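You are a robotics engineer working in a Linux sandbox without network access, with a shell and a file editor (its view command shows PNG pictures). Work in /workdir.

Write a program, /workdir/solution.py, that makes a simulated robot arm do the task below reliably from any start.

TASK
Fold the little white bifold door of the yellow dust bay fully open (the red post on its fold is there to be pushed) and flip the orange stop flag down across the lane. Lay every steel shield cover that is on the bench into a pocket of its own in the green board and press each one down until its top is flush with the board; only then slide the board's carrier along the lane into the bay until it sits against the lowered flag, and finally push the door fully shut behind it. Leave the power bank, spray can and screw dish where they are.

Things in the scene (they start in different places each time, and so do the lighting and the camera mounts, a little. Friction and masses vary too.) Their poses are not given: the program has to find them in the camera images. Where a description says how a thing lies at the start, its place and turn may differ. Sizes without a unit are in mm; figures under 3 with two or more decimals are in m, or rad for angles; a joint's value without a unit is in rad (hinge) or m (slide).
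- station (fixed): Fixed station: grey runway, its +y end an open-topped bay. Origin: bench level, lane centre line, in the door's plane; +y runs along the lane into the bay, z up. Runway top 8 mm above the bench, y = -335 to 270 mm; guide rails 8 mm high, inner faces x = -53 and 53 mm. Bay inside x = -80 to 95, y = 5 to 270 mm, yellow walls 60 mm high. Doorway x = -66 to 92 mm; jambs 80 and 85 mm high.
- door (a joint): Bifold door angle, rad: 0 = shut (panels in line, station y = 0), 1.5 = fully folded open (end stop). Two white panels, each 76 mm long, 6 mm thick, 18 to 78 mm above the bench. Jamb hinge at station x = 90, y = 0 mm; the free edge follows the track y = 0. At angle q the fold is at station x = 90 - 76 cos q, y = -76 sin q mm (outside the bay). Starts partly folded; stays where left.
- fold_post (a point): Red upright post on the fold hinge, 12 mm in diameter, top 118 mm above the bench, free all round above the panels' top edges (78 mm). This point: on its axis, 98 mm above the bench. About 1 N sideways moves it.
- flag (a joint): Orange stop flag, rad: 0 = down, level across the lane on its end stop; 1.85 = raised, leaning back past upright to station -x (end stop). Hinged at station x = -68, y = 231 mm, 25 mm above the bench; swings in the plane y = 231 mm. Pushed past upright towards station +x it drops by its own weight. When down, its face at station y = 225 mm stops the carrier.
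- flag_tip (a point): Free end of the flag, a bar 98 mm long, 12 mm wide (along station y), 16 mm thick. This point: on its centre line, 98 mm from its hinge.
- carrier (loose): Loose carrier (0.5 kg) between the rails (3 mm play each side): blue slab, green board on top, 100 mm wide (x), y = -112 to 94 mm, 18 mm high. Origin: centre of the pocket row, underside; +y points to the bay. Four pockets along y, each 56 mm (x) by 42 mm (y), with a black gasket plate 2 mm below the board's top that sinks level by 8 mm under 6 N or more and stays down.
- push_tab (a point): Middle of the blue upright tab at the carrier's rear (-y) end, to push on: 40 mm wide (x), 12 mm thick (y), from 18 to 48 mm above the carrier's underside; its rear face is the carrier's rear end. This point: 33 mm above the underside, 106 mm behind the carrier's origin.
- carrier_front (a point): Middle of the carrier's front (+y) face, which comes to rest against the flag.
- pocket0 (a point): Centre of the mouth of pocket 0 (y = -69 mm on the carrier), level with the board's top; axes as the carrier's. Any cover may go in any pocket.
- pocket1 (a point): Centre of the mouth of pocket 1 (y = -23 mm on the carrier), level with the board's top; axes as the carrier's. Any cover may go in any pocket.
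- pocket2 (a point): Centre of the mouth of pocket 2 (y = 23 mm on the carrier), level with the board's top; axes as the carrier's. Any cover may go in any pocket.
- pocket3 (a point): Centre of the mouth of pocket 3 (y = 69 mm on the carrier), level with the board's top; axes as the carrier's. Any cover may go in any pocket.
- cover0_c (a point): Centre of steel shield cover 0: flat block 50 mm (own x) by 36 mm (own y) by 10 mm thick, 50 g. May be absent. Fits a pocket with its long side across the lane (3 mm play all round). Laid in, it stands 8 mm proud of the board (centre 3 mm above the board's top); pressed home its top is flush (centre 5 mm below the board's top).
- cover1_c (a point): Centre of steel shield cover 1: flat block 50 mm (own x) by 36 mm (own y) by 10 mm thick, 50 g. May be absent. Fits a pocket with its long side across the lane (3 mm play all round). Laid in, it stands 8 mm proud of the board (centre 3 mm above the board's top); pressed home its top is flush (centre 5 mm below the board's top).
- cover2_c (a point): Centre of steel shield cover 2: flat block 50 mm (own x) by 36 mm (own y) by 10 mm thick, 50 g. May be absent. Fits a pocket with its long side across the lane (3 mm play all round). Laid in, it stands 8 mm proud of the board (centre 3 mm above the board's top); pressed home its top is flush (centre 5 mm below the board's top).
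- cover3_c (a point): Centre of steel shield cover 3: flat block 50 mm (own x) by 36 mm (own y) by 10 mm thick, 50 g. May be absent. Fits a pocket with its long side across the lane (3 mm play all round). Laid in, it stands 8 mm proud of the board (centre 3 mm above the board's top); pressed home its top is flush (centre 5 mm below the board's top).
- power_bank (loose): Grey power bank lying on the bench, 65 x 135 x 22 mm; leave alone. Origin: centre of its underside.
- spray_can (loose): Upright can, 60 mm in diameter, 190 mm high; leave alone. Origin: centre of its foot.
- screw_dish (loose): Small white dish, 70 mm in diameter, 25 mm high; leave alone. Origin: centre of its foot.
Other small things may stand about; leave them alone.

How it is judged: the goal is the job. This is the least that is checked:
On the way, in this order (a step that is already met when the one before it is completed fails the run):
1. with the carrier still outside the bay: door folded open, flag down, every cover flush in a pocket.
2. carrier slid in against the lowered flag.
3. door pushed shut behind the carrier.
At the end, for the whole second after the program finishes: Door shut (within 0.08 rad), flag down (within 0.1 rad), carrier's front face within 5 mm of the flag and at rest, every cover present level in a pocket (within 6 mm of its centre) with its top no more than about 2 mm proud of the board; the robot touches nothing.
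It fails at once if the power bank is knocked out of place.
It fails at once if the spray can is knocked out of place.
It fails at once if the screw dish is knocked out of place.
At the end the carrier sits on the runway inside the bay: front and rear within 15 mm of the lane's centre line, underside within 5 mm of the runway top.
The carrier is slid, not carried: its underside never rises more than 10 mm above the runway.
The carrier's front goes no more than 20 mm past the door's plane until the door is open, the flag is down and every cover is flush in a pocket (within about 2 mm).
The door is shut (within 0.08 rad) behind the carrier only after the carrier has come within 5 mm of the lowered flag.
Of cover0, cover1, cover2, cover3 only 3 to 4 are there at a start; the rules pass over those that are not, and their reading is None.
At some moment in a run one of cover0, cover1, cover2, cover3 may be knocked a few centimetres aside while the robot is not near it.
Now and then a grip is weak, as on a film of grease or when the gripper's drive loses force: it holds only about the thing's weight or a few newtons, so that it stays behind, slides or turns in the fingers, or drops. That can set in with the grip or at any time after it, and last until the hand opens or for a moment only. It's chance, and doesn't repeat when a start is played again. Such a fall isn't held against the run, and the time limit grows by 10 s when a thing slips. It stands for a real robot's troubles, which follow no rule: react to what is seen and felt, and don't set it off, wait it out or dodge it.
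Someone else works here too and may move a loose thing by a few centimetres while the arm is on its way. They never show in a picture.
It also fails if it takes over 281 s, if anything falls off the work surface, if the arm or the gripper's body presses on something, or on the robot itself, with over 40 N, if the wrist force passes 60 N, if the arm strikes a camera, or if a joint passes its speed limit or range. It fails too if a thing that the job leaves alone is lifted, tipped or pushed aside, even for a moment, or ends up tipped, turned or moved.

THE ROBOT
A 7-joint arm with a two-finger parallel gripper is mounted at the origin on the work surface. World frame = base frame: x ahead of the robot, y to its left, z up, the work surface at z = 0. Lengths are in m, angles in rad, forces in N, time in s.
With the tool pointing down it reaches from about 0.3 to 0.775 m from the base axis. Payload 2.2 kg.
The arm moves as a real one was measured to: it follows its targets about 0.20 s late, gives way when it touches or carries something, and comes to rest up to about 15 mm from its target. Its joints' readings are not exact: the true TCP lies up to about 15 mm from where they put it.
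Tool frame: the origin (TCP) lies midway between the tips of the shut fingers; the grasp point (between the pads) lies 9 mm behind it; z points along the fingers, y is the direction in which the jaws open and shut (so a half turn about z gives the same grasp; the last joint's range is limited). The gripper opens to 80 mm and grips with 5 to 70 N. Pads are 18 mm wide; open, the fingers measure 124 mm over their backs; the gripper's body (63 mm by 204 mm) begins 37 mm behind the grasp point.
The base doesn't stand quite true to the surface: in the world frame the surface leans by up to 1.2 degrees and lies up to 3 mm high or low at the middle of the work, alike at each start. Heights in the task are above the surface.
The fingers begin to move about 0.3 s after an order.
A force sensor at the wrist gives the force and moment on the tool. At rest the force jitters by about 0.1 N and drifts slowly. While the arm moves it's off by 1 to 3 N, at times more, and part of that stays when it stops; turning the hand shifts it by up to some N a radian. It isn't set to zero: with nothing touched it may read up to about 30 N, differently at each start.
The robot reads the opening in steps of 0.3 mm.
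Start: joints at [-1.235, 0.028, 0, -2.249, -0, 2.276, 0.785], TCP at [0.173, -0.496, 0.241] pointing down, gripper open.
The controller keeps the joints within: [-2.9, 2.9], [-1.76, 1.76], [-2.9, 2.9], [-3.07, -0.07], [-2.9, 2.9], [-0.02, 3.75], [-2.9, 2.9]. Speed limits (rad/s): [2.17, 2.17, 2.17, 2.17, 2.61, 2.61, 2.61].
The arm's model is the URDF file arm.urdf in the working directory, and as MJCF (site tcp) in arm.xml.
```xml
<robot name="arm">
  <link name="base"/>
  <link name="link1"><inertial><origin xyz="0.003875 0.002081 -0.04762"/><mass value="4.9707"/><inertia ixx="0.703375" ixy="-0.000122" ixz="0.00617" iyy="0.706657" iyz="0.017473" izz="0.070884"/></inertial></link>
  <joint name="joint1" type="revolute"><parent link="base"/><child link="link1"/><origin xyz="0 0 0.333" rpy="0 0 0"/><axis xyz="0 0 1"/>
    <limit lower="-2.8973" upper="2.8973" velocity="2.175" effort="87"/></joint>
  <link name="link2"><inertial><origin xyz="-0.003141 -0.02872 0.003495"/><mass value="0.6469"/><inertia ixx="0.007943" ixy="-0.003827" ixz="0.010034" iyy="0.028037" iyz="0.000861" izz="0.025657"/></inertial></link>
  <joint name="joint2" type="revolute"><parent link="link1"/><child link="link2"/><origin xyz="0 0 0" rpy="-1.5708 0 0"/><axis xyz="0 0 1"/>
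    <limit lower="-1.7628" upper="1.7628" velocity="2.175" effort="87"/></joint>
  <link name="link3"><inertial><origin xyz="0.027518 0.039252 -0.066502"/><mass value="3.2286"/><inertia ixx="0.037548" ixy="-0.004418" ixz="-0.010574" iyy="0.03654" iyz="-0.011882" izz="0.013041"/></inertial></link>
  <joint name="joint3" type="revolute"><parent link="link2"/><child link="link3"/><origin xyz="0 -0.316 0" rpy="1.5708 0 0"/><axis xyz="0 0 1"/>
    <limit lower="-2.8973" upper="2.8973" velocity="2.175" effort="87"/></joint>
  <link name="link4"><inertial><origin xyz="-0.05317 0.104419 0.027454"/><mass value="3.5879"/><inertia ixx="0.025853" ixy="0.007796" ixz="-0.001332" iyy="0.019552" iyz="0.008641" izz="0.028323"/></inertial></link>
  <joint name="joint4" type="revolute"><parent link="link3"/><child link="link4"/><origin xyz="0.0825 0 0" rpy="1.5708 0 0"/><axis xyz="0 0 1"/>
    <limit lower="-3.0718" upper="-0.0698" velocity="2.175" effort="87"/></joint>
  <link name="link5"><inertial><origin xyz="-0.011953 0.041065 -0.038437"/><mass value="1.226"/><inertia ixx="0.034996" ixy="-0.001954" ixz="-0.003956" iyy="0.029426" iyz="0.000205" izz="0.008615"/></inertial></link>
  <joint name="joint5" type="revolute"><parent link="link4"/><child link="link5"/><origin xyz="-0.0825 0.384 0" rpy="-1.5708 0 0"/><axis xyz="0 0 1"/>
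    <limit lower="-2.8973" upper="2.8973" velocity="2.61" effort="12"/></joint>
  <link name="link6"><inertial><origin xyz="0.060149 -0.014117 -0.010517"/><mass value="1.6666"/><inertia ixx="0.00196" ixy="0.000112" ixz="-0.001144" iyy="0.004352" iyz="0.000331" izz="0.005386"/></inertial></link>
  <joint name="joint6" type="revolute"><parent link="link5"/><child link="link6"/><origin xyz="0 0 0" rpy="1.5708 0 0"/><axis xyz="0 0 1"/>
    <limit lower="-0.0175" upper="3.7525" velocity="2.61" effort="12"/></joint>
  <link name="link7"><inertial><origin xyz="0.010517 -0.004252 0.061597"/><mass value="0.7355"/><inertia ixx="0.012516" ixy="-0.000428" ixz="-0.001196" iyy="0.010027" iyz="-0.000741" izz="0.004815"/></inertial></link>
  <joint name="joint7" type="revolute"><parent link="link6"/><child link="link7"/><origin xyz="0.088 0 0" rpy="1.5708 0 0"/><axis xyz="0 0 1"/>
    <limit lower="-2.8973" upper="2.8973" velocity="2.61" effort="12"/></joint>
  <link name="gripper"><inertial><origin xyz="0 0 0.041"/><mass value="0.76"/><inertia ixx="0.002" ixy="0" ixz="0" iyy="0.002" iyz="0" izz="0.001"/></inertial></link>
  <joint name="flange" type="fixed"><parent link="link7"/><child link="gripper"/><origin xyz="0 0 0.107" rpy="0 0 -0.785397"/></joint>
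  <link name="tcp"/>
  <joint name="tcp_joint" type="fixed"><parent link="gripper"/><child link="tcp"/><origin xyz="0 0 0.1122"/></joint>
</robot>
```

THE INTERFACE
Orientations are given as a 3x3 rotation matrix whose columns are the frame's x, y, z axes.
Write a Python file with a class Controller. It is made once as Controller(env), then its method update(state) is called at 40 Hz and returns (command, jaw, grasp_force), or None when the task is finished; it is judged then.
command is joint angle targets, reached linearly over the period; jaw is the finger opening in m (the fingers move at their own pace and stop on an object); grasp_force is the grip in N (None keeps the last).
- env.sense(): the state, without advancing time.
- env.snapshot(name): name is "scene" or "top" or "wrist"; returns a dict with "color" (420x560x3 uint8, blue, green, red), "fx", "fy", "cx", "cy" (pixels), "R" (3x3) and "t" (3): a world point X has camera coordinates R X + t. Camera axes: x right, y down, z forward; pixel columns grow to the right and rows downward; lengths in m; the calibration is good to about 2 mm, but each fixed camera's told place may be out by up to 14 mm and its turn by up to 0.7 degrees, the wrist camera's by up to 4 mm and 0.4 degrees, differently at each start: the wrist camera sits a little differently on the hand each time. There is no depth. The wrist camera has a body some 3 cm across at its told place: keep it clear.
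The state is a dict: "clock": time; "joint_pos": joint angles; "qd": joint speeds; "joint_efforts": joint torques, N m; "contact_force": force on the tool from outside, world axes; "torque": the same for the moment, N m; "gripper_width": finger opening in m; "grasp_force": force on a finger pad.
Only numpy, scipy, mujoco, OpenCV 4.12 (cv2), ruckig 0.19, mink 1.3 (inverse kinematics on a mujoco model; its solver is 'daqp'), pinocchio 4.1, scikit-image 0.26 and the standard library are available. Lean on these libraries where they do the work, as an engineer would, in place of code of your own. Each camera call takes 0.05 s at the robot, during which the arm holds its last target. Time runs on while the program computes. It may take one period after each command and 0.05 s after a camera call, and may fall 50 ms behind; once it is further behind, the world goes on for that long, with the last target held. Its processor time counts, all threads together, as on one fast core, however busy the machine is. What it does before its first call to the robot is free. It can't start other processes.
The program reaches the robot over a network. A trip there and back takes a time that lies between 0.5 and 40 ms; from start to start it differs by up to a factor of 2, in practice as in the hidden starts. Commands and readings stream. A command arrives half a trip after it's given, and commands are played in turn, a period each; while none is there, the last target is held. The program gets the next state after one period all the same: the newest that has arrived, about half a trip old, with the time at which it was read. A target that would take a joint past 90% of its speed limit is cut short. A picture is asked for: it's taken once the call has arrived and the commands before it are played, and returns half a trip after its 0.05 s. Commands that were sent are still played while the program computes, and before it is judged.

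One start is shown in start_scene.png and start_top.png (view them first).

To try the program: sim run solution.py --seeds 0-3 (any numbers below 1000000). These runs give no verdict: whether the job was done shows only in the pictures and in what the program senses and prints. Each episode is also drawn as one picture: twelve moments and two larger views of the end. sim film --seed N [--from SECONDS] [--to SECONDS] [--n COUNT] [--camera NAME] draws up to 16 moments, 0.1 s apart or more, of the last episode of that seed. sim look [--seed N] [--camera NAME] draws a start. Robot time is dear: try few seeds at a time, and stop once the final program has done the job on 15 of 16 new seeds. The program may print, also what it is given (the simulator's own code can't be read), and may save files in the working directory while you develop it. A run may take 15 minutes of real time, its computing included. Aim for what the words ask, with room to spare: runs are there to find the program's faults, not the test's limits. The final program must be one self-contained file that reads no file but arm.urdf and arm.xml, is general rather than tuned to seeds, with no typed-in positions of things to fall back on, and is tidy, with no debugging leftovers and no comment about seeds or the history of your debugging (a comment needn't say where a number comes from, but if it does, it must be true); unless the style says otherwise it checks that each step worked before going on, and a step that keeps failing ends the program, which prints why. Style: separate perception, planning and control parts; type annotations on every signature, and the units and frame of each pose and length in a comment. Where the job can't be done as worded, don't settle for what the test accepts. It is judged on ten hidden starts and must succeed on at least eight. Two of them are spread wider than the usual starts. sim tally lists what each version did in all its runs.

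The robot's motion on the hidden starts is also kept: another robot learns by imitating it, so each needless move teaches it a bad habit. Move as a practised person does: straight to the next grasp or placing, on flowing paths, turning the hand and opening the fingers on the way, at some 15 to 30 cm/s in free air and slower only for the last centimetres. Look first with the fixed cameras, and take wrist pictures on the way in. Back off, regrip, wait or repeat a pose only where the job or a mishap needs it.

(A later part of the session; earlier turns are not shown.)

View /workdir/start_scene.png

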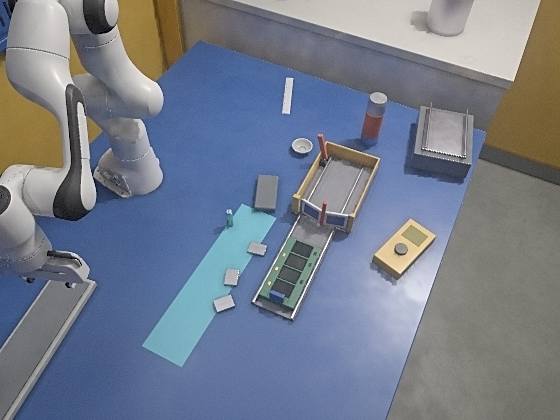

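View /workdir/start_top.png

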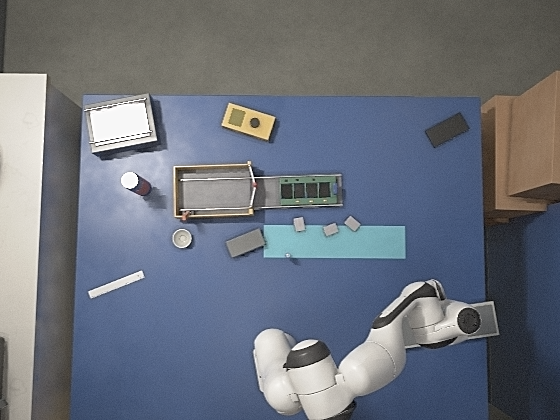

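```bash
cd /workdir/dev/src; python - <<'E'
p='2_perc.py'; s=open(p).read()
a=s.index('def standing_things')
s=s[:a]+'''def bright_caps(view: View, station: Pose) -> Array:
    """Small bright spots in a fixed camera's picture, as x, y (station frame) at the height of a battery cell."""
    ring = cv2.circle(np.zeros((11, 11), np.uint8), (5, 5), 5, 1)
    spots = view.steel - cv2.dilate(view.steel, ring) > 5
    return view.onto(station @ planar(0, 0, 0.065), cv2.connectedComponentsWithStats(spots.astype(np.uint8))[3])[1:]


def standing_bystanders(caps: Array, other_caps: Array) -> list[Box]:
    """Slim things that stand beside the station, whose caps both fixed cameras show; station frame."""
    return [Box((-0.013, -0.013, 0), (0.013, 0.013, 0.070), planar(x, y, 0)) for x, y in caps
            if not on_station(x, y, 0.015) and np.any(np.linalg.norm(other_caps - (x, y), axis=1) < 0.016)]


def pocket_is_filled(view: View, scene: Scene, index: int, height: float) -> bool:
    """Whether a pocket shows steel, which is lighter than the board, rather than its darker gasket."""
    pocket = scene.station @ scene.pocket(index, height)
    strips = [(x, y, -height) for x in (-0.045, -0.032, 0.032, 0.045) for y in np.linspace(-0.02, 0.02, 9)]
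    pixels = view.project(apply(pocket, strips))
    board = sample(view.bgr[1], pixels[sample(view.blocked, pixels, outside=1) == 0])
    return len(board) > 0 and colour_of(view, pocket)[2] > 0.9 * np.median(board)


class Eyes:
    """Keeps the scene up to date from the three cameras."""

    FIXED = ("top", "scene")

    def __init__(self, env: Any, tool: Pose, opening: float) -> None:
        """Survey the scene and calibrate the wrist camera; the hand rests at `tool` (world frame)."""
        self.env = env
        self.pictures = 0  # wrist pictures taken
        self.located = False  # whether the wrist camera has seen the board yet
        views = {name: View(env.snapshot(name)) for name in self.FIXED}
        wrist = View(env.snapshot("wrist"))
        self.mount = inverse(wrist.from_world @ tool)  # the wrist camera as told, tool frame
        self.mount_error = measure_mount_error(wrist, tool, opening)
        if self.mount_error is None:
            self.mount_error = np.eye(4)
        found = {name: scene for name, view in views.items() if (scene := find_station(view)) is not None}
        if not found:
            raise Failure("neither fixed camera shows the station")
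        self.stations = {name: scene.station for name, scene in found.items()}  # as each camera has it
        self.scene = next(iter(found.values()))
        middle = np.mean([station[:2, 3] for station in self.stations.values()], axis=0)
        self.scene.station = planar(*middle, 0, yaw_of(self.scene.station))
        seen = [(views[name], station) for name, station in self.stations.items()]
        doors = [door for pair in seen if (door := find_door(*pair)) is not None]
        self.scene.door = float(np.mean(doors)) if doors else DOOR_OPEN / 3
        patches = [self.bench_patches(*pair) for pair in seen]
        self.scene.bystanders = (low_bystanders(patches[0])
                                 + standing_bystanders(bright_caps(*seen[0]), bright_caps(*seen[-1])))
        self.add_covers([pose for pair, some in zip(seen, patches) for pose in covers_from_far(*pair, some)])

    def bench_patches(self, view: View, station: Pose) -> list[Patch]:
        """Grey patches on the part of the bench that the arm reaches, in a fixed camera's picture."""
        middle = apply(inverse(station), (0.5, 0, 0))
        return find_patches(view, station, planar(*middle[:2], COVER_THICKNESS), (175, 330))

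    def add_covers(self, poses: Sequence[Pose]) -> None:
        """Note covers (station frame) from the fixed cameras, unless known, in a pocket or out of reach."""
        scene = self.scene
        for pose in poses:
            in_pocket = any(norm((inverse(scene.pocket(index)) @ pose)[:2, 3] / (0.020, 0.026)) < 1
                            for index in range(len(POCKET_Y)))
            known = any(norm(cover.pose[:2, 3] - pose[:2, 3]) < 0.033 for cover in scene.loose)
            if not (known or in_pocket) and 0.25 < norm((scene.station @ pose)[:2, 3]) < 0.8:
                scene.loose.append(Cover(pose))

    def survey(self, camera: str) -> None:
        """Look for covers that are still loose with a fixed camera."""
        if camera in self.stations:
            view, station = View(self.env.snapshot(camera)), self.stations[camera]
            self.add_covers(covers_from_far(view, station, self.bench_patches(view, station)))

    def flag_from_far(self, camera: str) -> float | None:
        return find_flag(View(self.env.snapshot(camera)), self.stations[camera]) if camera in self.stations else None

    def look(self, opening: float, held: Pose | None = None) -> WristView:
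        """Take a wrist picture and locate the station in it; `held` is a cover in the hand, tool frame."""
        view = WristView(self.env.snapshot("wrist"), self.mount, self.mount_error, opening, held)
        self.pictures += 1
        scene = self.scene
        shift = board_shift(view, scene.station @ scene.carrier, self.clutter(view), (6 if self.located else 24, 28))
        if not self.located:
            if shift is None:
                return view
            scene.station = scene.station @ planar(*shift, 0)
        elif shift is not None and abs(shift[1]) > 0.012:
            scene.carrier = scene.carrier @ planar(0, shift[1], 0)
        below_hand = apply(inverse(scene.station), view.tool[:3, 3]) * (1, 1, 0)
        spread = (0.005, 0.005, 0.005, 0.004, 0.004, 0.006, 0.001, 0.002, 0.003)
        if not self.located:
            spread = (0.01, 0.01, 0.012, 0.02, 0.02, 0.03, 0.001, 0.002, 0.003)
            align_station(view, scene, below_hand, spread, (14, 8), self.clutter(view))
        view.on_board, view.on_bay = align_station(view, scene, below_hand, spread, (10, 5, 3, 2), self.clutter(view))
        self.located |= view.on_board > 0
        return view

    def clutter(self, view: View) -> Array:
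        """The pixels in which something may stand in front of the board or the bay."""
        scene = self.scene
        covers = [cover.pose for cover in scene.loose if on_station(*cover.pose[:2, 3], 0)]
        covers += [scene.pocket(i, LAID_HEIGHT) for i, state in enumerate(scene.pockets) if state is Pocket.LAID]
        boxes = [TAB.moved(scene.carrier), *door_boxes(scene.door), flag_box(scene.flag), *map(COVER.moved, covers)]
        return view.blocked | view.mask([box.moved(scene.station) for box in boxes], 3)

    def update_covers(self, view: WristView, target: Cover | None = None) -> None:
        """Move the loose covers to where a wrist picture shows them, and note new ones."""
        scene = self.scene
        camera = apply(inverse(scene.station), (view.tool[:3, 3] + view.eye()) / 2)
        patches = find_patches(view, scene.station, planar(*camera[:2], COVER_THICKNESS), (110, 110))
        poses = covers_from_near(view, scene.station, patches)
        if target is not None and target.seen >= 0 and all(
                norm(pose[:2, 3] - target.pose[:2, 3]) > 0.02 for pose in poses):
            pose = align_cover(view, scene.station @ target.pose, (0.004, 0.004, 0.003, 0.03, 0.03, 0.05),
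                               (10, 5, 2), view.blocked, least_share=0.5)
            if pose is not None and looks_like_steel(view, pose):
                poses.append(inverse(scene.station) @ pose)
        poses = [self.settled(pose, view) for pose in poses if scene.pocket_holding(pose) is None]
        apart = np.array([[norm(pose[:2, 3] - cover.pose[:2, 3]) for cover in scene.loose] for pose in poses])
        apart = np.minimum(apart, 0.1).reshape(len(poses), len(scene.loose))
        pairs = {i: scene.loose[j] for i, j in zip(*linear_sum_assignment(apart ** 1.2)) if apart[i, j] < 0.1}
        if pairs and not self.located:
            shift = rigid(np.median([poses[i][:3, 3] - cover.pose[:3, 3] for i, cover in pairs.items()], axis=0))
            scene.station, poses = scene.station @ shift, [inverse(shift) @ pose for pose in poses]
        for i, pose in enumerate(poses):
            if i in pairs:
                pairs[i].pose, pairs[i].seen = pose, self.pictures
            elif scene.covers_accounted() < len(POCKET_Y):
                scene.loose.append(Cover(pose, self.pictures))

    def settled(self, pose: Pose, view: View) -> Pose:
        """A cover (station frame) that seems to lie on the bench, moved along its ray to lie flat on it."""
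        if tilt_of(pose) > 0.12 or pose[2, 3] > 0.018 or on_station(*pose[:2, 3], 0.01):
            return pose
        eye = apply(inverse(self.scene.station), view.eye())
        height = (COVER_THICKNESS + pose[2, 3]) / 2
        return planar(*(eye + (pose[:3, 3] - eye) * (height - eye[2]) / (pose[2, 3] - eye[2])), yaw_of(pose))

    def cover_in_hand(self, view: WristView, expected: Pose) -> Pose | None:
        """Where the held cover sits in the tool frame, if about as `expected`; it may have slid or turned."""
        def place(params: Array) -> Pose:
            return view.tool @ rigid(params[:3], params[3:]) @ expected

        for spread, radii in (((0.003, 0.001, 0.0002, 0.003, 0.005, 0.01), (9, 5, 2)),
                              ((0.008, 0.001, 0.004, 0.02, 0.3, 0.05), (24, 12, 6, 2))):
            start = view.tool @ expected
            edges = COVER_RIM.moved(start).visible(view, view.fingers)
            fit = align(view, [Cue(edges, view.steel, 8)],
                        lambda params, points: apply(place(params) @ inverse(start), points), spread, radii)
            if fit.matched.mean() > 0.72:
                return inverse(view.tool) @ place(fit.params)
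        return None


'''
s=s.replace('''def sample(channel''','''class WristView(View):
    """A wrist picture, corrected for the camera's true place on the hand."""

    def __init__(self, shot: dict[str, Any], mount: Pose, mount_error: Pose, opening: float,
                 held: Pose | None) -> None:
        """`mount` (the camera as told), `mount_error` and the `held` cover are in the tool frame."""
        super().__init__(shot)
        self.tool: Pose = inverse(mount @ self.from_world)  # world frame
        self.from_world = inverse(mount) @ mount_error @ inverse(self.tool)
        self.fingers = self.mask([box.moved(self.tool) for box in finger_boxes(opening)], 3)
        self.blocked = self.fingers | self.mask([] if held is None else [COVER.moved(self.tool @ held)], 8)
        self.on_board = self.on_bay = 0  # edge points matched when the station was located


def sample(channel''')
s=s.replace("spread = (0.01, 0.01, 0.002, 0.002, 0.002, 0.05, 0.002, 0.01, 0.01)","spread = (0.01, 0.01, 0.006, 0.003, 0.003, 0.05, 0.001, 0.01, 0.005)")
s=s.replace("max(30, 0.35 * len(fit.matched))","max(50, 0.35 * len(fit.matched))")
open(p,'w').write(s)
E
cat > 3_plan.py <<'E'
# ======================================================================================
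# Planning
# ======================================================================================
# The hand's path is planned in coordinates (x, y, z, yaw, lean about x, lean about y), world
# frame, in which yaw is not wrapped but follows the last joint through its range.

WRIST_ZERO, WRIST_RANGE = np.pi / 4, 2.72  # last joint: with the tool's x pointing outwards; usable range
TRAVEL_SPEED, LIFT_SPEED = 0.27, 0.20
TURN_RADIUS = 0.19  # a turn of the hand takes as long as a move along an arc of this radius
ACCELERATION, JERK = 0.9, 6.0
TIP_LIFT = 0.002  # of the fingertips over a cover's underside while they hold it
HOVER = 0.032  # height over a grasp from which the hand goes straight down


def to_pose(coords: Array) -> Pose:
    return rigid(coords[:3], (coords[4], coords[5], 0)) @ planar(0, 0, 0, coords[3]) @ POINTING_DOWN


def to_coords(pose: Pose) -> Array:
    """Path coordinates of a tool pose (world frame)."""
    axis = np.cross((0, 0, -1), pose[:3, 2])
    lean = axis / np.sinc(tilt_of(pose) / np.pi)
    neutral = np.arctan2(pose[1, 3], pose[0, 3]) + WRIST_ZERO
    return np.array([*pose[:3, 3], neutral + wrap(yaw_of(rigid(rotvec=-lean) @ pose) - neutral), *lean[:2]])


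def reachable(coords: Array) -> bool:
    return (abs(np.arctan2(coords[1], coords[0]) + WRIST_ZERO - coords[3]) < WRIST_RANGE
            and 0.24 < norm(coords[:2]) < 0.8)


def raised(coords: Array, height: float) -> Array:
    return coords + (0, 0, height, 0, 0, 0)


def hand_at(scene: Scene, place: Sequence[float], yaw: float, pitch: float = 0.0) -> Array:
    """Path coordinates for a place and yaw in the station frame, turned as far as the wrist allows.

    A positive pitch leans the hand towards the wrist camera's side.
    """
    x, y, _ = apply(scene.station, place)
    yaw = max(yaw, np.arctan2(y, x) + WRIST_ZERO - WRIST_RANGE - yaw_of(scene.station))
    return to_coords(scene.station @ planar(*place, yaw) @ rigid(rotvec=(0, pitch, 0)) @ POINTING_DOWN)


@dataclass
class Stroke:
    """A jerk-limited movement from rest to rest. Strokes add up, so overlapping ones flow together."""
    curve: Callable[[float], Array]  # change of the path coordinates over the share 0..1 of the way
    length: float
    speed: float
    start: float = 0.0

    def __post_init__(self) -> None:
        request, self.profile = ruckig.InputParameter(1), ruckig.Trajectory(1)
        self.length = max(self.length, 1e-5)
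        request.target_position = [self.length]
        request.max_velocity, request.max_acceleration, request.max_jerk = [self.speed], [ACCELERATION], [JERK]
        ruckig.Ruckig(1).calculate(request, self.profile)

    @staticmethod
    def straight(change: Array, speed: float, start: float = 0.0) -> Stroke:
        return Stroke(lambda share: share * change, max(norm(change[:3]), TURN_RADIUS * norm(change[3:])), speed, start)

    @property
    def end(self) -> float:
        return self.start + self.profile.duration

    def at(self, time: float) -> Array:
        return self.curve(self.profile.at_time(min(max(time - self.start, 0.0), self.profile.duration))[0][0] / self.length)


class Path:
    """The hand's reference: a resting place plus the strokes under way."""

    def __init__(self, coords: Array) -> None:
        self.origin, self.time, self.braking = coords, 0.0, False
        self.strokes: list[Stroke] = []
        self.pace = 1.0

    def at(self, time: float, extra: Sequence[Stroke] = ()) -> Array:
        return self.origin + sum(stroke.at(time) for stroke in (*self.strokes, *extra))

    @property
    def now(self) -> Array:
        return self.at(self.time)

    @property
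    def goal(self) -> Array:
        return self.at(np.inf)

    @property
    def remaining(self) -> float:
        return max((stroke.end - self.time for stroke in self.strokes), default=0.0)

    def move(self, goal: Array, speed: float) -> None:
        self.strokes.append(Stroke.straight(goal - self.goal, speed, self.time))

    def stop(self) -> None:
        """Stay here at once; only for slow motion."""
        self.origin, self.strokes, self.pace, self.braking = self.now, [], 1.0, False

    def advance(self, step: float) -> None:
        if self.braking:
            self.pace = max(0.0, self.pace - step / 0.25)
        self.time += step * self.pace
        self.origin = self.origin + sum(stroke.curve(1.0) for stroke in self.strokes if stroke.end <= self.time)
        self.strokes = [stroke for stroke in self.strokes if stroke.end > self.time]
        if self.pace == 0 or not self.strokes:
            self.stop()


def rim_points(corners: Array, spacing: float) -> Array:
    return np.vstack([corners, *(along(a, b, spacing) for a, b in zip(corners, np.roll(corners, -1, axis=0)))])


class Hand:
    """Points on the underside of the hand, tool frame. Body and camera are grown by a safety margin."""

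    BODY = np.vstack([rim_points(rectangle(BODY_HALF[0] + 0.004, BODY_HALF[1] + 0.004, BODY_Z + 0.003), 0.014),
                      *(along(np.array([x, -0.1, BODY_Z + 0.003]), np.array([x, 0.1, BODY_Z + 0.003]), 0.016)
                        for x in (-0.012, 0.012))])
    FINGER = np.vstack([rim_points(rectangle(PAD_HALF_X, TIP_THICKNESS / 2, y=TIP_THICKNESS / 2), 0.008),
                        rectangle(0.011, 0.006, -0.026, y=0.016)])
    HELD = rim_points(rectangle(0.025, 0.018, -COVER_THICKNESS), 0.012)

    def __init__(self, camera: Array) -> None:
        """`camera` is the wrist camera's place, tool frame."""
        self.rigid_part = np.vstack([self.BODY, camera + rim_points(rectangle(0.02, 0.02, 0.02), 0.02),
                                     camera + (0, 0, 0.02)])

    def points(self, opening: float, held: Pose | None = None) -> Array:
        finger = self.FINGER + (0, opening / 2, 0)
        cover = np.empty((0, 3)) if held is None else apply(held, self.HELD)
        return np.vstack([self.rigid_part, finger, finger * (1, -1, 1), cover])


class Obstacles:
    """Boxes (station frame) taken as upright prisms on the bench."""

    def __init__(self, boxes: Sequence[Box]) -> None:
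        rows = []
        for box in boxes:
            yaw, corners = yaw_of(box.pose), box.corners()
            aligned = apply(planar(0, 0, 0, -yaw), corners)
            low, high = aligned.min(axis=0), aligned.max(axis=0)
            rows.append((np.cos(yaw), np.sin(yaw), *((high + low) / 2)[:2], *((high - low) / 2)[:2], high[2]))
        self.prisms = np.array(rows, np.float32).T[..., None]

    def clearance(self, points: Array) -> float:
        """Least distance from points (station frame) to any obstacle; negative inside one."""
        cos, sin, centre_x, centre_y, half_x, half_y, top = self.prisms
        x, y, z = points.T.astype(np.float32)
        beside = np.maximum(np.abs(cos * x + sin * y - centre_x) - half_x, np.abs(cos * y - sin * x - centre_y) - half_y)
        return float(np.maximum(beside, z - top).min())


def plan_route(path: Path, goal: Array, scene: Scene, obstacles: Obstacles, points: Array) -> list[Stroke]:
    """Strokes that take the hand (`points`, tool frame) to `goal` in the lowest arc that is clear."""
    to_station, start, here = inverse(scene.station), path.goal, path.now

    def clearance(coords: Array) -> float:
        return obstacles.clearance(apply(to_station @ to_pose(coords), points))

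    def is_clear(strokes: Sequence[Stroke]) -> bool:
        end = max(stroke.end for stroke in (*path.strokes, *strokes))
        for time in np.linspace(path.time, end, 2 + int((end - path.time) / 0.07))[1:-1]:
            coords = path.at(time, strokes)
            wanted = min(0.012, *(room - 0.002 + 0.2 * norm(coords[:2] - place[:2]) for place, room in ends))
            if clearance(coords) < wanted:
                return False
        return True

    def arc(height: float, overlap: float) -> list[Stroke]:
        up = Stroke.straight(raised(np.zeros(6), height - start[2]), LIFT_SPEED, path.time)
        down = Stroke.straight(raised(np.zeros(6), goal[2] - height), LIFT_SPEED)
        across = Stroke.straight((goal - start) * (1, 1, 0, 1, 1, 1), TRAVEL_SPEED)
        across.start = up.start + (1 - overlap) * up.profile.duration
        down.start = max(across.end - overlap * down.profile.duration, up.end - 0.15)
        return [up, across, down]

    ends = [(place, clearance(place)) for place in (here, goal)]
    direct = [Stroke.straight(goal - start, TRAVEL_SPEED, path.time)]
    if direct[0].length < 0.008 or (apply(to_station, start[:3])[2] > 0.02 and is_clear(direct)):
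        return direct
    base = max(start[2], goal[2])
    for rise, overlap in ((0, 0.75), (0.015, 0.75), (0, 0.45), (0.03, 0.7), (0.015, 0.45), (0.05, 0.7), (0.03, 0.45),
                          (0.075, 0.65), (0.05, 0.4), (0.1, 0.6), (0.075, 0.35), (0.1, 0.3)):
        if is_clear(strokes := arc(base + rise, overlap)):
            return strokes
    return arc(max(base, scene.station[2, 3] + POST_TOP + 0.03), 0.15)


@dataclass(frozen=True)
class Grasp:
    cover: Cover
    coords: Array  # of the hand on the cover
    held: Pose  # the cover, tool frame
    width: float  # of the cover between the pads
    opening: float  # of the jaws on the way down
    cost: float


@dataclass(frozen=True)
class Placing:
    pocket: int
    turn: float  # of the cover in the pocket: 0 or pi
    cost: float


def lay_in_coords(scene: Scene, pocket: int, turn: float, held: Pose) -> Array:
    """Where the hand lets go of a `held` cover (tool frame): on the gasket, or with the fingertips over the board."""
    tool = scene.pocket(pocket, LAID_HEIGHT) @ planar(0, 0, 0, turn) @ inverse(held)
    tips = apply(inverse(scene.pocket(pocket)) @ tool, [(x, 0, 0) for x in (-0.006, 0.006)])
    return raised(to_coords(scene.station @ tool), max(0.0, 0.0005 - tips[:, 2].min()))


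def plan_placing(scene: Scene, hand: Hand, obstacles: Obstacles, held: Pose, width: float, yaw: float) -> Placing | None:
    """The best empty pocket for a `held` cover (tool frame); `yaw` is the hand's before it goes there.

    The end pockets are used first, as only the middle ones leave room for the jaws along the lane.
    """
    points = hand.points(width + 0.008)
    points = points[points[:, 2] < -0.01]
    looking_at_bay = yaw_of(scene.station) - np.pi / 2
    options = []
    for (rank, pocket), turn in itertools.product(enumerate((0, 3, 2, 1)), (0.0, np.pi)):
        if scene.pockets[pocket] is Pocket.EMPTY:
            coords = lay_in_coords(scene, pocket, turn, held)
            room = obstacles.clearance(apply(inverse(scene.station) @ to_pose(coords), points))
            if reachable(coords) and room > 0.003:
                turning = abs(coords[3] - yaw) + 1.2 * abs(coords[3] - looking_at_bay)
                options.append(Placing(pocket, turn, turning + 0.01 * rank + 100 * max(0.0, 0.008 - room)))
    return min(options, key=lambda placing: placing.cost, default=None)


def plan_grasp(scene: Scene, hand: Hand, cover: Cover, yaw: float) -> Grasp | None:
    """The best way to take a cover that also gets it into a pocket; `yaw` is the hand's beforehand."""
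    obstacles = Obstacles(scene.obstacles(without=cover))
    middle = apply(cover.pose, (0, 0, -COVER_THICKNESS / 2))
    underside = middle[2] - COVER_THICKNESS / 2
    options = []
    for quarter in range(4):
        width, length = COVER_SIZE if quarter % 2 else COVER_SIZE[::-1]
        level = planar(*middle[:2], underside + TIP_LIFT, yaw_of(cover.pose) + quarter * np.pi / 2) @ POINTING_DOWN
        coords = to_coords(scene.station @ level)
        placing = reachable(coords) and plan_placing(scene, hand, obstacles, inverse(level) @ cover.pose, width, coords[3])
        if not placing:
            continue
        slope = abs(level[:3, 1] @ cover.pose[:3, 2])
        for slide, gap, lift in itertools.product((0, -0.25, 0.25), (0.008, 0.004), (0, 0.004)):
            tool = level @ rigid((slide * length, 0, -lift))
            points = apply(tool, hand.points(width + 2 * gap))
            room = obstacles.clearance(points + (0, 0, 0.003))
            if room > 0.002:
                cost = (abs(coords[3] - yaw) + placing.cost + 5 * slope + 3 * abs(slide) + 0.5 * (gap < 0.008)
                        + 400 * lift + 500 * max(0.0, 0.006 - room))
                options.append(Grasp(cover, to_coords(scene.station @ tool), inverse(tool) @ cover.pose, width,
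                                     width + 2 * gap, cost))
                if room > 0.006 and slide == 0:
                    break
    return min(options, key=lambda grasp: grasp.cost, default=None)


def plan_drag(scene: Scene, hand: Hand, cover: Cover, yaw: float) -> tuple[Array, Array] | None:
    """Start and end of a stroke with the shut fingers on a hemmed-in cover that brings it into the open."""
    obstacles = Obstacles(scene.obstacles(without=cover))
    points, rim = hand.points(0.0), apply(cover.pose, Hand.HELD)
    stances = []
    for turn in np.arange(0, 2 * np.pi, np.pi / 8):
        tool = planar(*cover.pose[:3, 3], turn) @ POINTING_DOWN
        coords, room = to_coords(scene.station @ tool), obstacles.clearance(apply(tool, points))
        if reachable(coords) and room > 0.002:
            stances.append((abs(coords[3] - yaw) - 200 * min(room, 0.012), tool))
    if not stances:
        return None
    tool = min(stances, key=lambda stance: stance[0])[1]
    swept = np.vstack([apply(tool, points), rim + (0, 0, 0.002)])
    floor = min(0.004, obstacles.clearance(swept) - 0.0005)
    for distance, heading in itertools.product((0.035, 0.06, 0.09), np.arange(0, 2 * np.pi, np.pi / 4)):
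        shift = distance * np.array([np.cos(heading), np.sin(heading), 0])
        if all(obstacles.clearance(swept + share * shift) > floor for share in np.linspace(0.15, 1, 6)):
            moved = Cover(rigid(shift) @ cover.pose)
            others = [other for other in scene.loose if other is not cover]
            if plan_grasp(replace(scene, loose=others), hand, moved, yaw) is not None:
                return to_coords(scene.station @ tool), to_coords(scene.station @ rigid(shift) @ tool)
    return None


def flag_coords(scene: Scene, x: float) -> Array:
    """The shut fingers at the height of the raised flag's end, at station x; the hand leans away from the bay's end."""
    return hand_at(scene, (x, FLAG_HINGE[1], 0.101), -np.pi / 2, pitch=0.2)


def door_coords(scene: Scene, door: float, sense: int) -> Array:
    """The side of the shut fingers against the post at a door angle; `sense` is 1 to open, -1 to shut."""
    heading = np.array([np.sin(door), -np.cos(door)])
    place = post_xy(door) - sense * (POST_RADIUS + PAD_HALF_X) * heading
    return hand_at(scene, (*place, 0.091), door - np.pi / 2)


def tab_coords(scene: Scene, rear_y: float) -> Array:
    """The back of the shut fingers against the tab, with the carrier's rear end at station y `rear_y`.

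    The hand leans so that the wrist camera passes the open door's post.
    """
    return hand_at(scene, (0, rear_y - TIP_THICKNESS, 0.039), 0.0, pitch=-0.25)


E
cat > 4_ctrl.py <<'E'
# ======================================================================================
# Control
# ======================================================================================

PERIOD = 0.025
GRIP_FORCE, PRESS_FORCE = 25.0, 12.0
JAW_DELAY = 0.3


class Arm:
    """Makes the compliant arm follow the path, by feeding its damping, inertia and friction forward.

    The gains describe the arm's own joint and Cartesian impedance and were fitted to its motion.
    """

    JOINT_STIFFNESS = np.diag([40, 30, 50, 25, 35, 25, 10.0])
    JOINT_DAMPING = np.diag([5.7, 7.5, 6.6, 5.9, 3.6, 2.6, 1.3])
    HAND_STIFFNESS = np.diag([400, 400, 400, 15, 15, 15.0])
    HAND_DAMPING = np.diag([37, 37, 37, 2, 2, 2.0])
    FRICTION = np.array([0.69, 1.0, 0.63, 0.85, 0.9, 0.61, 0.39])
    DELAY = 0.1  # from a reading until the command that answers it takes effect

    def __init__(self, state: State) -> None:
        self.model = mujoco.MjModel.from_xml_path("arm.xml")
        self.model.jnt_range[:] += (0.05, -0.05)
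        self.data = mujoco.MjData(self.model)
        self.reference = mink.Configuration(self.model, state["joint_pos"])
        self.reach = mink.FrameTask("tcp", "site", position_cost=1.0, orientation_cost=0.5)
        self.posture = mink.PostureTask(self.model, cost=np.array([0, 0, 0.01, 0, 0, 0, 0]), gain=0.05)
        self.posture.set_target(np.zeros(7))
        self.limits = [mink.ConfigurationLimit(self.model)]
        self.time = state["clock"] - PERIOD
        self.history = deque([(self.time, self.reference.q)], maxlen=16)
        self.velocity, self.acceleration = np.zeros(7), np.zeros(7)
        self.slip = np.zeros(7)  # share of each joint's friction that is being overcome, -1..1
        self.trim = np.zeros(7)  # integral of the joint errors
        self.force_zero = np.array(state["contact_force"])  # world frame
        self.push = np.zeros(3)  # force to put on the surroundings, world frame
        self.touching = False  # contact is meant, so errors are not to be integrated away
        self.pause = 0.0  # how long the next command will be held for a picture
        self.jaw = MAX_OPENING
        self.read(state)
        self.path = Path(to_coords(self.tool))

    def read(self, state: State) -> None:
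        self.state, self.opening = state, float(state["gripper_width"])
        self.data.qpos[:] = state["joint_pos"]
        mujoco.mj_kinematics(self.model, self.data)
        self.tool: Pose = np.eye(4)  # world frame
        self.tool[:3, :3], self.tool[:3, 3] = self.data.site("tcp").xmat.reshape(3, 3), self.data.site("tcp").xpos
        if not self.touching:
            self.force_zero += 0.1 * (state["contact_force"] - self.force_zero).clip(-2, 2)
        self.force = state["contact_force"] - self.force_zero  # on the tool, world frame

    def update(self, state: State, elapsed: float) -> None:
        """Take in a state and move the path on by at least `elapsed`."""
        self.read(state)
        step = max(elapsed, state["clock"] - self.time)
        self.time += step
        self.path.advance(step)

    def joints_due(self) -> Array:
        """The joint angles that the reference asked for at the time of the latest reading."""
        times, angles = (np.array(column) for column in zip(*self.history))
        return np.array([np.interp(self.state["clock"] - self.DELAY, times, joint) for joint in angles.T])

    def command(self) -> Array:
        self.reach.set_target(mink.SE3.from_matrix(to_pose(self.path.now)))
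        for _ in range(2):
            step = mink.solve_ik(self.reference, [self.reach, self.posture], 1.0, "daqp", 1e-7, limits=self.limits)
            self.reference.integrate_inplace(step, 1.0)
        joints, (then, before) = self.reference.q, self.history[-1]
        elapsed = self.time - then
        self.history.append((self.time, joints))
        velocity = (joints - before) / elapsed
        self.acceleration += 0.6 * ((velocity - self.velocity) / elapsed - self.acceleration)
        self.velocity = velocity

        error = self.joints_due() - self.state["joint_pos"]
        error -= velocity * np.clip(error @ velocity / (velocity @ velocity + 0.01), -0.03, 0.03)
        felt = np.sign(error) * np.maximum(np.abs(error) - 0.0004, 0) * (not self.touching)
        self.slip = np.clip(self.slip + PERIOD * (500 * velocity + 1200 * np.clip(felt, -0.004, 0.004)), -1, 1)
        if not self.touching:
            self.trim = np.clip(self.trim + 2.2 * PERIOD * np.clip(error, -0.015, 0.015), -0.06, 0.06)

        data, flange, tip, inertial = self.reference.data, np.zeros((6, 7)), np.zeros((3, 7)), np.zeros(7)
        mujoco.mj_crb(self.model, data)
        mujoco.mj_mulM(self.model, data, inertial, self.acceleration)
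        mujoco.mj_jacBody(self.model, data, flange[:3], flange[3:], self.model.body("gripper").id)
        mujoco.mj_jacSite(self.model, data, tip, None, self.model.site("tcp").id)
        torque = ((self.JOINT_DAMPING + flange.T @ self.HAND_DAMPING @ flange) @ velocity + inertial
                  + 0.85 * self.FRICTION * self.slip + tip.T @ self.push)
        offset = np.linalg.solve(self.JOINT_STIFFNESS + flange.T @ self.HAND_STIFFNESS @ flange, torque)
        lead, self.pause = self.pause / 2, 0.0
        return np.clip(joints + lead * velocity + offset + self.trim, *self.model.jnt_range.T)


class Job:
    """The steps of the task. Each checks its own outcome and raises Mishap if it is to be tried again."""

    TRIES = 3
    COVER_MISHAPS = 12

    def __init__(self, env: Any, arm: Arm) -> None:
        self.arm, self.path = arm, arm.path
        self.eyes = Eyes(env, arm.tool, arm.opening)
        self.scene = self.eyes.scene
        self.hand = Hand(self.eyes.mount[:3, 3])
        self.total = MIN_COVERS  # covers known to exist
        self.held: Pose | None = None  # the cover in the hand, tool frame
        self.held_width = 0.0

    def run(self) -> Steps:
        for _ in range(self.TRIES):
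            yield from self.fit_covers()
            yield from self.persist(self.open_the_way)
            if not self.scene.loose:
                break
        else:
            raise Failure("covers keep turning up loose")
        yield from self.persist(self.slide_carrier)
        yield from self.persist(self.shut_door)

    def persist(self, step: Callable[[], Steps]) -> Steps:
        for _ in range(self.TRIES):
            try:
                return (yield from step())
            except Mishap as mishap:
                reason = str(mishap)
                print(f"trying again: {reason}")
                yield from self.back_off()
        raise Failure(reason)

    # ---- Moving, feeling and looking ----

    def tick(self) -> Steps:
        """Let one period pass, watching for blows and for the loss of a held cover."""
        yield
        if norm(self.arm.force) > (30 if self.arm.touching else 12):
            raise Mishap("the hand ran into something")
        if self.held is not None and self.arm.opening < self.held_width - 0.006:
            raise Mishap("the cover slipped out of the fingers")

    def wait(self, duration: float) -> Steps:
        for _ in range(round(duration / PERIOD)):
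            yield from self.tick()

    def until(self, remaining: float = 0.0) -> Steps:
        """Go on until the path is within `remaining` seconds of its end."""
        while self.path.remaining > remaining:
            yield from self.tick()

    def travel(self, goal: Array, without: Cover | None = None) -> None:
        points = self.hand.points(max(self.arm.jaw, self.arm.opening), self.held)
        self.path.strokes += plan_route(self.path, goal, self.scene, Obstacles(self.scene.obstacles(without)), points)

    def feel(self, direction: Array, force: float) -> Generator[None, None, bool]:
        """Follow the slow end of the path until something resists along `direction` (world frame)."""
        self.arm.touching, readings = True, deque([0.0], maxlen=2)
        before = -self.arm.force @ direction
        while self.path.remaining > 0:
            yield from self.tick()
            readings.append(-self.arm.force @ direction - max(before, 0.0))
            if min(readings) > force:
                self.path.stop()
                return True
        return False

    def look(self) -> Generator[None, None, WristView]:
        self.arm.pause = 0.06
        yield from self.tick()
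        return self.eyes.look(self.arm.opening, self.held)

    def height(self) -> float:
        """Of the fingertips over the bench."""
        return float(apply(inverse(self.scene.station), self.arm.tool[:3, 3])[2])

    def back_off(self) -> Steps:
        """Come to rest, give way to any force and rise clear."""
        self.path.braking, self.arm.push = True, np.zeros(3)
        if norm(self.arm.force) > 6:
            self.path.stop()
            away = 0.008 * self.arm.force / norm(self.arm.force)
            self.path.move(np.r_[self.arm.tool[:3, 3] + away, self.path.goal[3:]], 0.1)
        while self.path.remaining > 0:
            yield
        self.path.move(raised(self.path.goal, max(0.01, 0.075 - self.height())), LIFT_SPEED)
        while self.path.remaining > 0:
            yield
        self.arm.touching, self.arm.force_zero = False, np.array(self.arm.state["contact_force"])

    # ---- Covers ----

    def fit_covers(self) -> Steps:
        scene, mishaps = self.scene, 0
        while True:
            try:
                if Pocket.LAID in scene.pockets:
                    yield from self.press(scene.pockets.index(Pocket.LAID))
                elif scene.loose:
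                    yield from self.transfer()
                elif scene.covers_accounted() < self.total:
                    yield from self.search()
                else:
                    return
            except Mishap as mishap:
                mishaps += 1
                if mishaps > self.COVER_MISHAPS:
                    raise Failure(f"too many mishaps with the covers, the last: {mishap}") from mishap
                print(f"trying again: {mishap}")
                yield from self.recover()

    def transfer(self) -> Steps:
        """Bring the handiest loose cover into a pocket."""
        if Pocket.EMPTY not in self.scene.pockets:
            raise Failure("a cover is left over with no pocket free")
        here = self.path.goal
        for cover in sorted(self.scene.loose, key=lambda c: norm((self.scene.station @ c.pose)[:2, 3] - here[:2])):
            grasp = plan_grasp(self.scene, self.hand, cover, here[3])
            yield from self.tick()
            if grasp is not None:
                grasp = yield from self.approach(grasp)
                yield from self.take(grasp)
                return (yield from self.lay_in())
        yield from self.drag_free()

    def approach(self, grasp: Grasp) -> Generator[None, None, Grasp]:
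        """Go over a cover, correcting the grasp from wrist pictures on the way."""
        cover, self.arm.jaw = grasp.cover, grasp.opening
        self.travel(raised(grasp.coords, HOVER if self.eyes.located else 2 * HOVER))
        for remaining in (1.0, 0.35, 0.2, 0.1, 0.0):
            yield from self.until(remaining)
            self.eyes.update_covers((yield from self.look()), cover)
            if cover.seen != self.eyes.pictures:
                if remaining < 0.3:
                    break
                continue
            yield from self.tick()
            grasp = plan_grasp(self.scene, self.hand, cover, self.path.goal[3])
            if grasp is None:
                raise Mishap("no room for the hand round the cover")
            goal, self.arm.jaw = raised(grasp.coords, HOVER), grasp.opening
            change = (goal - self.path.goal) * (1, 1, 0.3, 0.04, 0.04, 0.04)
            self.travel(goal)
            if remaining < 0.5 and norm(change) < 0.007:
                return grasp
        if cover.seen < self.eyes.pictures:
            self.scene.loose.remove(cover)
        raise Mishap("the cover is not where it was")

    def take(self, grasp: Grasp) -> Steps:
        """Go down until the fingertips feel what the cover lies on, and grip it just above that."""
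        arm, path = self.arm, self.path
        yield from self.until(0.3)
        while abs(arm.opening - grasp.opening) > 0.004:
            yield from self.tick()
        path.move(raised(grasp.coords, 0.004), 0.09)
        yield from self.until(0.15)
        path.move(raised(grasp.coords, -0.012), 0.025)
        yield from self.until(path.remaining - 0.15)
        touched = yield from self.feel(np.array([0, 0, -1.0]), 2.5)
        ground = arm.tool[2, 3] - (grasp.coords[2] - TIP_LIFT)
        if ground > 0.0065:
            raise Mishap("a finger came down on something")
        arm.jaw = 0.0
        path.move(raised(grasp.coords, ground if touched else 0.0), 0.05)
        yield from self.wait(JAW_DELAY)
        for _ in range(40):
            yield from self.tick()
            if arm.opening < grasp.width + 0.002 and (arm.state["grasp_force"] > 0.5 * GRIP_FORCE
                                                      or arm.opening < grasp.width - 0.003):
                break
        arm.touching = False
        if abs(arm.opening - grasp.width) > 0.003:
            raise Mishap("the fingers did not close on the cover")
        lying = rigid((0, 0, ground if touched else 0.0)) @ to_pose(grasp.coords) @ grasp.held
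        self.held, self.held_width = inverse(arm.tool) @ lying, grasp.width
        self.held[1, 3] = grasp.held[1, 3]
        self.total = max(self.total, self.scene.covers_accounted() - sum(c.seen < 0 for c in self.scene.loose))
        self.scene.loose.remove(grasp.cover)

    def lay_in(self) -> Steps:
        """Carry the held cover to a pocket, line it up from wrist pictures and let go of it."""
        arm, path, scene = self.arm, self.path, self.scene
        placing = plan_placing(scene, self.hand, Obstacles(scene.obstacles()), self.held, self.held_width, path.goal[3])
        if placing is None:
            raise Mishap("no pocket can be reached with this grip")
        hover = 0.016

        def target() -> Array:
            return lay_in_coords(scene, placing.pocket, placing.turn, self.held)

        self.travel(raised(target(), hover))
        for remaining in (0.7, 0.15, 0.0, 0.0, 0.0):
            yield from self.until(remaining)
            view = yield from self.look()
            held = self.eyes.cover_in_hand(view, self.held)
            if held is None or not view.on_board:
                continue
            self.held = held
            change = (raised(target(), hover) - path.goal) * (1, 1, 0.3, 0.03, 0.03, 0.03)
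            self.travel(raised(target(), hover))
            if remaining < 0.5 and norm(change) < 0.004:
                break
        else:
            if not view.on_board:
                raise Mishap("the board cannot be made out")
        path.move(raised(target(), 0.005), 0.06)
        yield from self.until(0.1)
        for _ in range(40):
            if norm(arm.tool[:2, 3] - target()[:2]) < 0.001:
                break
            yield from self.tick()
        path.move(target(), 0.025)
        if (yield from self.feel(np.array([0, 0, -1.0]), 4.0)):
            path.move(np.r_[path.goal[:2], arm.tool[2, 3], path.goal[3:]], 0.05)
        self.held, arm.jaw = None, self.held_width + 0.008
        scene.pockets[placing.pocket] = Pocket.LAID
        for _ in range(40):
            yield from self.tick()
            if arm.opening > self.held_width + 0.002:
                break
        arm.touching = False

    def press(self, pocket: int) -> Steps:
        """See that a laid cover sits in its pocket, and press it flush with the fingertips."""
        arm, path, scene = self.arm, self.path, self.scene
        yaw = path.goal[3] - yaw_of(scene.station)
        across = abs(np.sin(yaw)) > 0.7 or pocket in (0, 3) and norm(path.goal[:2] - (scene.station @ scene.pocket(pocket))[:2, 3]) > 0.02

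        def tips(height: float) -> Array:
            return hand_at(scene, scene.pocket(pocket, height)[:3, 3], -np.pi / 2 if across else 0.0)

        arm.jaw = 0.018 if across else 0.004
        if self.height() < scene.pocket(pocket, LAID_HEIGHT)[2, 3]:
            path.move(raised(path.goal, 0.016), 0.1)
            yield from self.until(0.1)
        else:
            self.travel(tips(0.02))
            yield from self.until(0.1)
        view = yield from self.look()
        self.check_seated(view, pocket)
        path.move(tips(LAID_HEIGHT + 0.002), 0.05)
        yield from self.until(0.1)
        while arm.opening > arm.jaw + 0.012:
            yield from self.tick()
        arm.touching, firm = True, 0
        path.move(tips(0.0), 0.03)
        for _ in range(120):
            arm.push[2] = np.clip(arm.push[2] - PERIOD * np.clip(5 * (PRESS_FORCE - arm.force[2]), -30, 30), -25, 0)
            yield from self.tick()
            proud = float(apply(inverse(scene.station @ scene.pocket(pocket)), arm.tool[:3, 3])[2])
            firm = firm + 1 if arm.force[2] > 0.8 * PRESS_FORCE and path.remaining == 0 else 0
            if firm >= 6 or proud < -0.005:
                break
        path.move(raised(path.goal, 0.012), 0.1)
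        for _ in range(4):
            arm.push *= 0.4
            yield from self.tick()
        arm.push[:] = 0
        yield from self.until(0.2)
        if proud < -0.005:
            scene.pockets[pocket] = Pocket.EMPTY
            raise Mishap("the pocket is empty")
        if proud > 0.003:
            scene.pockets[pocket] = Pocket.EMPTY
            scene.loose.append(Cover(scene.pocket(pocket, proud), self.eyes.pictures))
            raise Mishap("the cover does not go down")
        scene.pockets[pocket] = Pocket.FLUSH
        while arm.force[2] > 3 and path.remaining > 0:
            yield from self.tick()
        arm.touching = False

    def check_seated(self, view: WristView, pocket: int) -> None:
        scene = self.scene
        pose = align_cover(view, scene.station @ scene.pocket(pocket, LAID_HEIGHT),
                           (0.004, 0.004, 0.001, 0.02, 0.02, 0.1), (16, 8, 4, 2), view.blocked, least_share=0.4)
        if pose is not None and scene.pocket_holding(inverse(scene.station) @ pose) != pocket:
            scene.pockets[pocket] = Pocket.EMPTY
            scene.loose.append(Cover(inverse(scene.station) @ pose, self.eyes.pictures))
            raise Mishap("the cover missed its pocket")
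        if pose is None and not pocket_is_filled(view, scene, pocket, LAID_HEIGHT):
            scene.pockets[pocket] = Pocket.EMPTY
            raise Mishap("the cover is not in its pocket")

    def drag_free(self) -> Steps:
        """Draw a cover that the hand has no room round into the open, with the fingertips on its top."""
        for cover in self.scene.loose:
            drag = plan_drag(self.scene, self.hand, cover, self.path.goal[3])
            if drag is not None:
                break
        else:
            raise Failure("the hand has no room to reach the remaining covers")
        self.arm.jaw = 0.0
        self.travel(raised(drag[0], 2 * HOVER))
        yield from self.until(0.1)
        self.eyes.update_covers((yield from self.look()), cover)
        if cover.seen != self.eyes.pictures:
            self.scene.loose.remove(cover)
            raise Mishap("the cover is not where it was")
        if plan_grasp(self.scene, self.hand, cover, self.path.goal[3]) is not None:
            return
        drag = plan_drag(self.scene, self.hand, cover, self.path.goal[3])
        if drag is None:
            raise Mishap("no room for the hand over the cover")
        self.travel(raised(drag[0], 0.008), without=cover)
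        yield from self.until(0.15)
        self.path.move(raised(drag[0], -0.015), 0.025)
        yield from self.wait(0.15)
        if not (yield from self.feel(np.array([0, 0, -1.0]), 3.0)):
            raise Mishap("the fingers missed the cover")
        self.path.move(self.path.goal + drag[1] - drag[0], 0.06)
        yield from self.until()
        yield from self.wait(0.15)
        self.path.move(raised(self.path.goal, HOVER + 0.01), LIFT_SPEED)
        yield from self.until(0.2)
        self.arm.touching = False
        cover.pose = inverse(self.scene.station) @ rigid(drag[1][:3] - drag[0][:3]) @ self.scene.station @ cover.pose

    def recover(self) -> Steps:
        """After a mishap with a cover: empty the hand, rise and look at what lies below."""
        arm, scene = self.arm, self.scene
        lost_at = arm.tool[:3, 3].copy()
        if self.held is not None and arm.opening > self.held_width - 0.006:
            yield from self.back_off()
            self.held = None
            self.path.move(raised(self.path.goal, -self.height()), 0.05)
            yield from self.feel(np.array([0, 0, -1.0]), 4.0)
        self.held, arm.jaw = None, max(arm.opening, COVER_SIZE[0]) + 0.01
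        if arm.opening > 0.02 and self.height() < 0.04:
            for _ in range(round(JAW_DELAY / PERIOD) + 3):
                yield
        yield from self.back_off()
        for _ in range(2):
            view = yield from self.look()
            self.eyes.update_covers(view)
            for pocket, state in enumerate(scene.pockets):
                if (state is Pocket.EMPTY and scene.covers_accounted() < self.total and view.on_board
                        and pocket_is_filled(view, scene, pocket, LAID_HEIGHT)
                        and all(norm((scene.pocket(pocket) - cover.pose)[:2, 3]) > 0.04 for cover in scene.loose)):
                    scene.pockets[pocket] = Pocket.LAID
            if scene.covers_accounted() >= self.total:
                return
            self.travel(np.r_[lost_at[:2], scene.station[2, 3] + 0.17, self.path.goal[3:]])
            yield from self.until()

    def search(self) -> Steps:
        """Look for a missing cover with the fixed cameras, with the arm out of their way."""
        self.travel(raised(flag_coords(self.scene, -0.135), 0.08))
        yield from self.until()
        for camera in Eyes.FIXED:
            self.eyes.survey(camera)
        if not self.scene.loose:
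            raise Failure(f"only {self.scene.covers_accounted()} of {self.total} covers can be found")

    # ---- Flag, door and carrier ----

    def close_in(self, goal: Callable[[], Array], remaining: Sequence[float]) -> Steps:
        """Travel to a goal on the station with the fingers shut, locating station and door anew on the way."""
        self.arm.jaw = 0.0
        self.travel(goal())
        for time in remaining:
            yield from self.until(time)
            self.note_door((yield from self.look()))
            self.travel(goal())
        yield from self.until(0.25)
        while self.arm.opening > 0.005:
            yield from self.tick()

    def note_door(self, view: WristView) -> float | None:
        door = find_door(view, self.scene.station) if view.on_bay > 30 else None
        if door is not None:
            self.scene.door = float(np.clip(door, 0, DOOR_OPEN))
        return door

    def open_the_way(self) -> Steps:
        """Lower the flag and open the door, and see that no cover has been overlooked."""
        if self.scene.flag > 0.2:
            yield from self.lower_flag()
            for camera in Eyes.FIXED:
                self.eyes.survey(camera)
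                yield from self.tick()
            if self.scene.loose:
                return
        if self.scene.door < DOOR_OPEN - 0.1:
            yield from self.swing_door(1)
            door = self.note_door((yield from self.look()))
            if door is not None and door < DOOR_OPEN - 0.1:
                raise Mishap("the door is not fully open")
        flag = self.eyes.flag_from_far("top")
        if flag is None:
            flag = self.eyes.flag_from_far("scene")
        if flag is None or flag > 0.45:
            self.scene.flag = FLAG_RAISED
            raise Mishap("the flag is not down")

    def lower_flag(self) -> Steps:
        yield from self.close_in(lambda: flag_coords(self.scene, -0.130), (1.0, 0.4))
        self.path.move(flag_coords(self.scene, -0.062), 0.12)
        yield from self.until(0.1)
        self.scene.flag = 0.0

    def swing_door(self, sense: int) -> Steps:
        """Push the post along its arc until the door is felt to meet its stop; `sense` is 1 to open, -1 to shut."""
        scene, path = self.scene, self.path
        stop = DOOR_OPEN if sense > 0 else 0.0

        def sweep(start: float, end: float, speed: float) -> None:
            frozen, origin = replace(scene), door_coords(scene, start, sense)
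            path.strokes.append(Stroke(lambda share: door_coords(frozen, start + share * (end - start), sense) - origin,
                                       DOOR_PANEL * abs(end - start), speed, path.time))

        yield from self.close_in(lambda: door_coords(scene, scene.door - sense * 0.15, sense), (0.8, 0.4))
        sweep(scene.door - sense * 0.15, stop - sense * 0.08, 0.075)
        yield from self.until(0.15)
        sweep(stop - sense * 0.08, stop + sense * 0.2, 0.025)
        yield from self.wait(0.1)
        heading = scene.station[:3, :3] @ (sense * np.array([np.sin(stop), -np.cos(stop), 0]))
        stopped = yield from self.feel(heading, 3.0)
        short = (door_coords(scene, stop, sense)[:3] - self.arm.tool[:3, 3]) @ heading
        scene.door = float(np.clip(stop - sense * short / DOOR_PANEL, 0, DOOR_OPEN))
        path.move(path.goal - np.r_[0.014 * heading, 0, 0, 0], 0.1)
        yield from self.until(0.2)
        self.arm.touching = False
        if not stopped or short > 0.007:
            raise Mishap("the door did not reach its stop")

    def slide_carrier(self) -> Steps:
        """Push the carrier along the lane until it is felt to meet the flag."""
        scene, path, arm = self.scene, self.path, self.arm
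        home = FLAG_FACE_Y - (BOARD_FRONT - BOARD_REAR)  # of the carrier's rear end, station y

        def rear() -> float:
            return float(apply(scene.carrier, (0, BOARD_REAR, 0))[1])

        yield from self.close_in(lambda: tab_coords(scene, rear() - 0.012), (1.0, 0.4))
        lane, start = scene.station[:3, 1], rear()
        path.move(tab_coords(scene, start + 0.004), 0.04)
        yield from self.wait(0.1)
        arm.touching = True
        yield from self.until(0.15)
        path.move(tab_coords(scene, max(start + 0.004, home - 0.008)), 0.15)
        try:
            while path.remaining > 0.15:
                yield from self.tick()
                if -arm.force @ lane > 18:
                    raise Mishap("the carrier sticks on its way")
            path.move(tab_coords(scene, home + 0.04), 0.03)
            yield from self.wait(0.2)
            stopped = yield from self.feel(lane, 5.0)
        finally:
            reached = apply(inverse(scene.station), arm.tool[:3, 3])[1] + TIP_THICKNESS
            scene.carrier = rigid((0, max(0.0, reached - start), 0)) @ scene.carrier
        path.move(np.r_[arm.tool[:3, 3] - 0.006 * lane, path.goal[3:]], 0.1)
        yield from self.until(0.15)
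        yield from self.look()
        arm.touching = False
        if not stopped or scene.carrier_gap() > 0.005:
            raise Mishap("the carrier is not against the flag")

    def shut_door(self) -> Steps:
        yield from self.swing_door(-1)
        self.path.move(raised(self.path.goal, 0.085), LIFT_SPEED)
        yield from self.until()
        door = self.note_door((yield from self.look()))
        if door is not None and door > 0.07:
            raise Mishap("the door is not shut")


class Controller:
    def __init__(self, env: Any) -> None:
        self.env = env
        self.arm = Arm(env.sense())
        self.steps = self.work()

    def work(self) -> Steps:
        try:
            job = Job(self.env, self.arm)
            yield
            yield from job.run()
            print("done: covers flush, carrier against the flag, door shut")
        except Failure as failure:
            print(f"stopped: {failure}")

    def update(self, state: State) -> tuple[Array, float, float] | None:
        self.arm.update(state, PERIOD)
        try:
            next(self.steps)
        except StopIteration:
            return None
        self.arm.update(self.env.sense(), 0.0)
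        return self.arm.command(), self.arm.jaw, GRIP_FORCE
E
cd /workdir; cat > dev/t6.py <<'E'
from tp import *
import part
from plant import Plant
def trial(seed,trip,fs,verbose=False):
    rng=np.random.default_rng(seed)
    q=np.array([-1.235,0.028,0,-2.249,0,2.276,0.785])
    p=Plant(q,fr=Arm.FRICTION*fs*rng.uniform(.85,1.15,7),bias=rng.normal(0,1,7)*[.1,.9,.1,.6,.05,.25,.05],visc=np.zeros(7),delay=.063+trip,filt=.003)
    import plant; plant.DQ=np.diag(Arm.JOINT_DAMPING)
    S=lambda:dict(clock=p.d.time,joint_pos=p.d.qpos.copy(),contact_force=np.zeros(3),gripper_width=.08)
    arm=Arm(S()); P=arm.path; res=[]; ref=[]
    def run(T):
        while T():
            arm.update(S(),PERIOD); u=arm.command(); ref.append((arm.time,P.now[:3])); p.send(p.d.time,u); p.run(p.d.time+.025)
    for k in range(4):
        g=np.array([rng.uniform(.35,.65),rng.uniform(-.4,.1),.05,rng.uniform(-2,.5),0,0])
        if k: P.move(raised(P.goal,.06),.2); run(lambda:P.remaining>.3)
        P.move(g,.27); run(lambda:P.remaining>.15)
        P.move(raised(g,-.011)+np.r_[rng.normal(0,.0015,2),0,0,0,0],.06); run(lambda:P.remaining>.1); e=[norm((arm.tool[:3,3]-P.goal[:3])[:2])]
        P.move(raised(P.goal,-.005),.025); run(lambda:P.remaining>0)
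        for T in (.0,.2,.4,1):
            t=arm.time+T; run(lambda:arm.time<t); e+=[norm((arm.tool[:3,3]-P.goal[:3])[:2])]
            if T==.2: z=arm.tool[2,3]-P.goal[2]
        res.append(e+[abs(z)])
    return np.array(res)*1000
t0=time.time()
for trip in (0,.03):
  for fs in (.7,1,1.3):
    r=np.vstack([trial(s,trip,fs) for s in range(3)]); print(trip,fs,r.mean(0),r.max(0))
print(time.time()-t0)
E
python dev/t6.py
```

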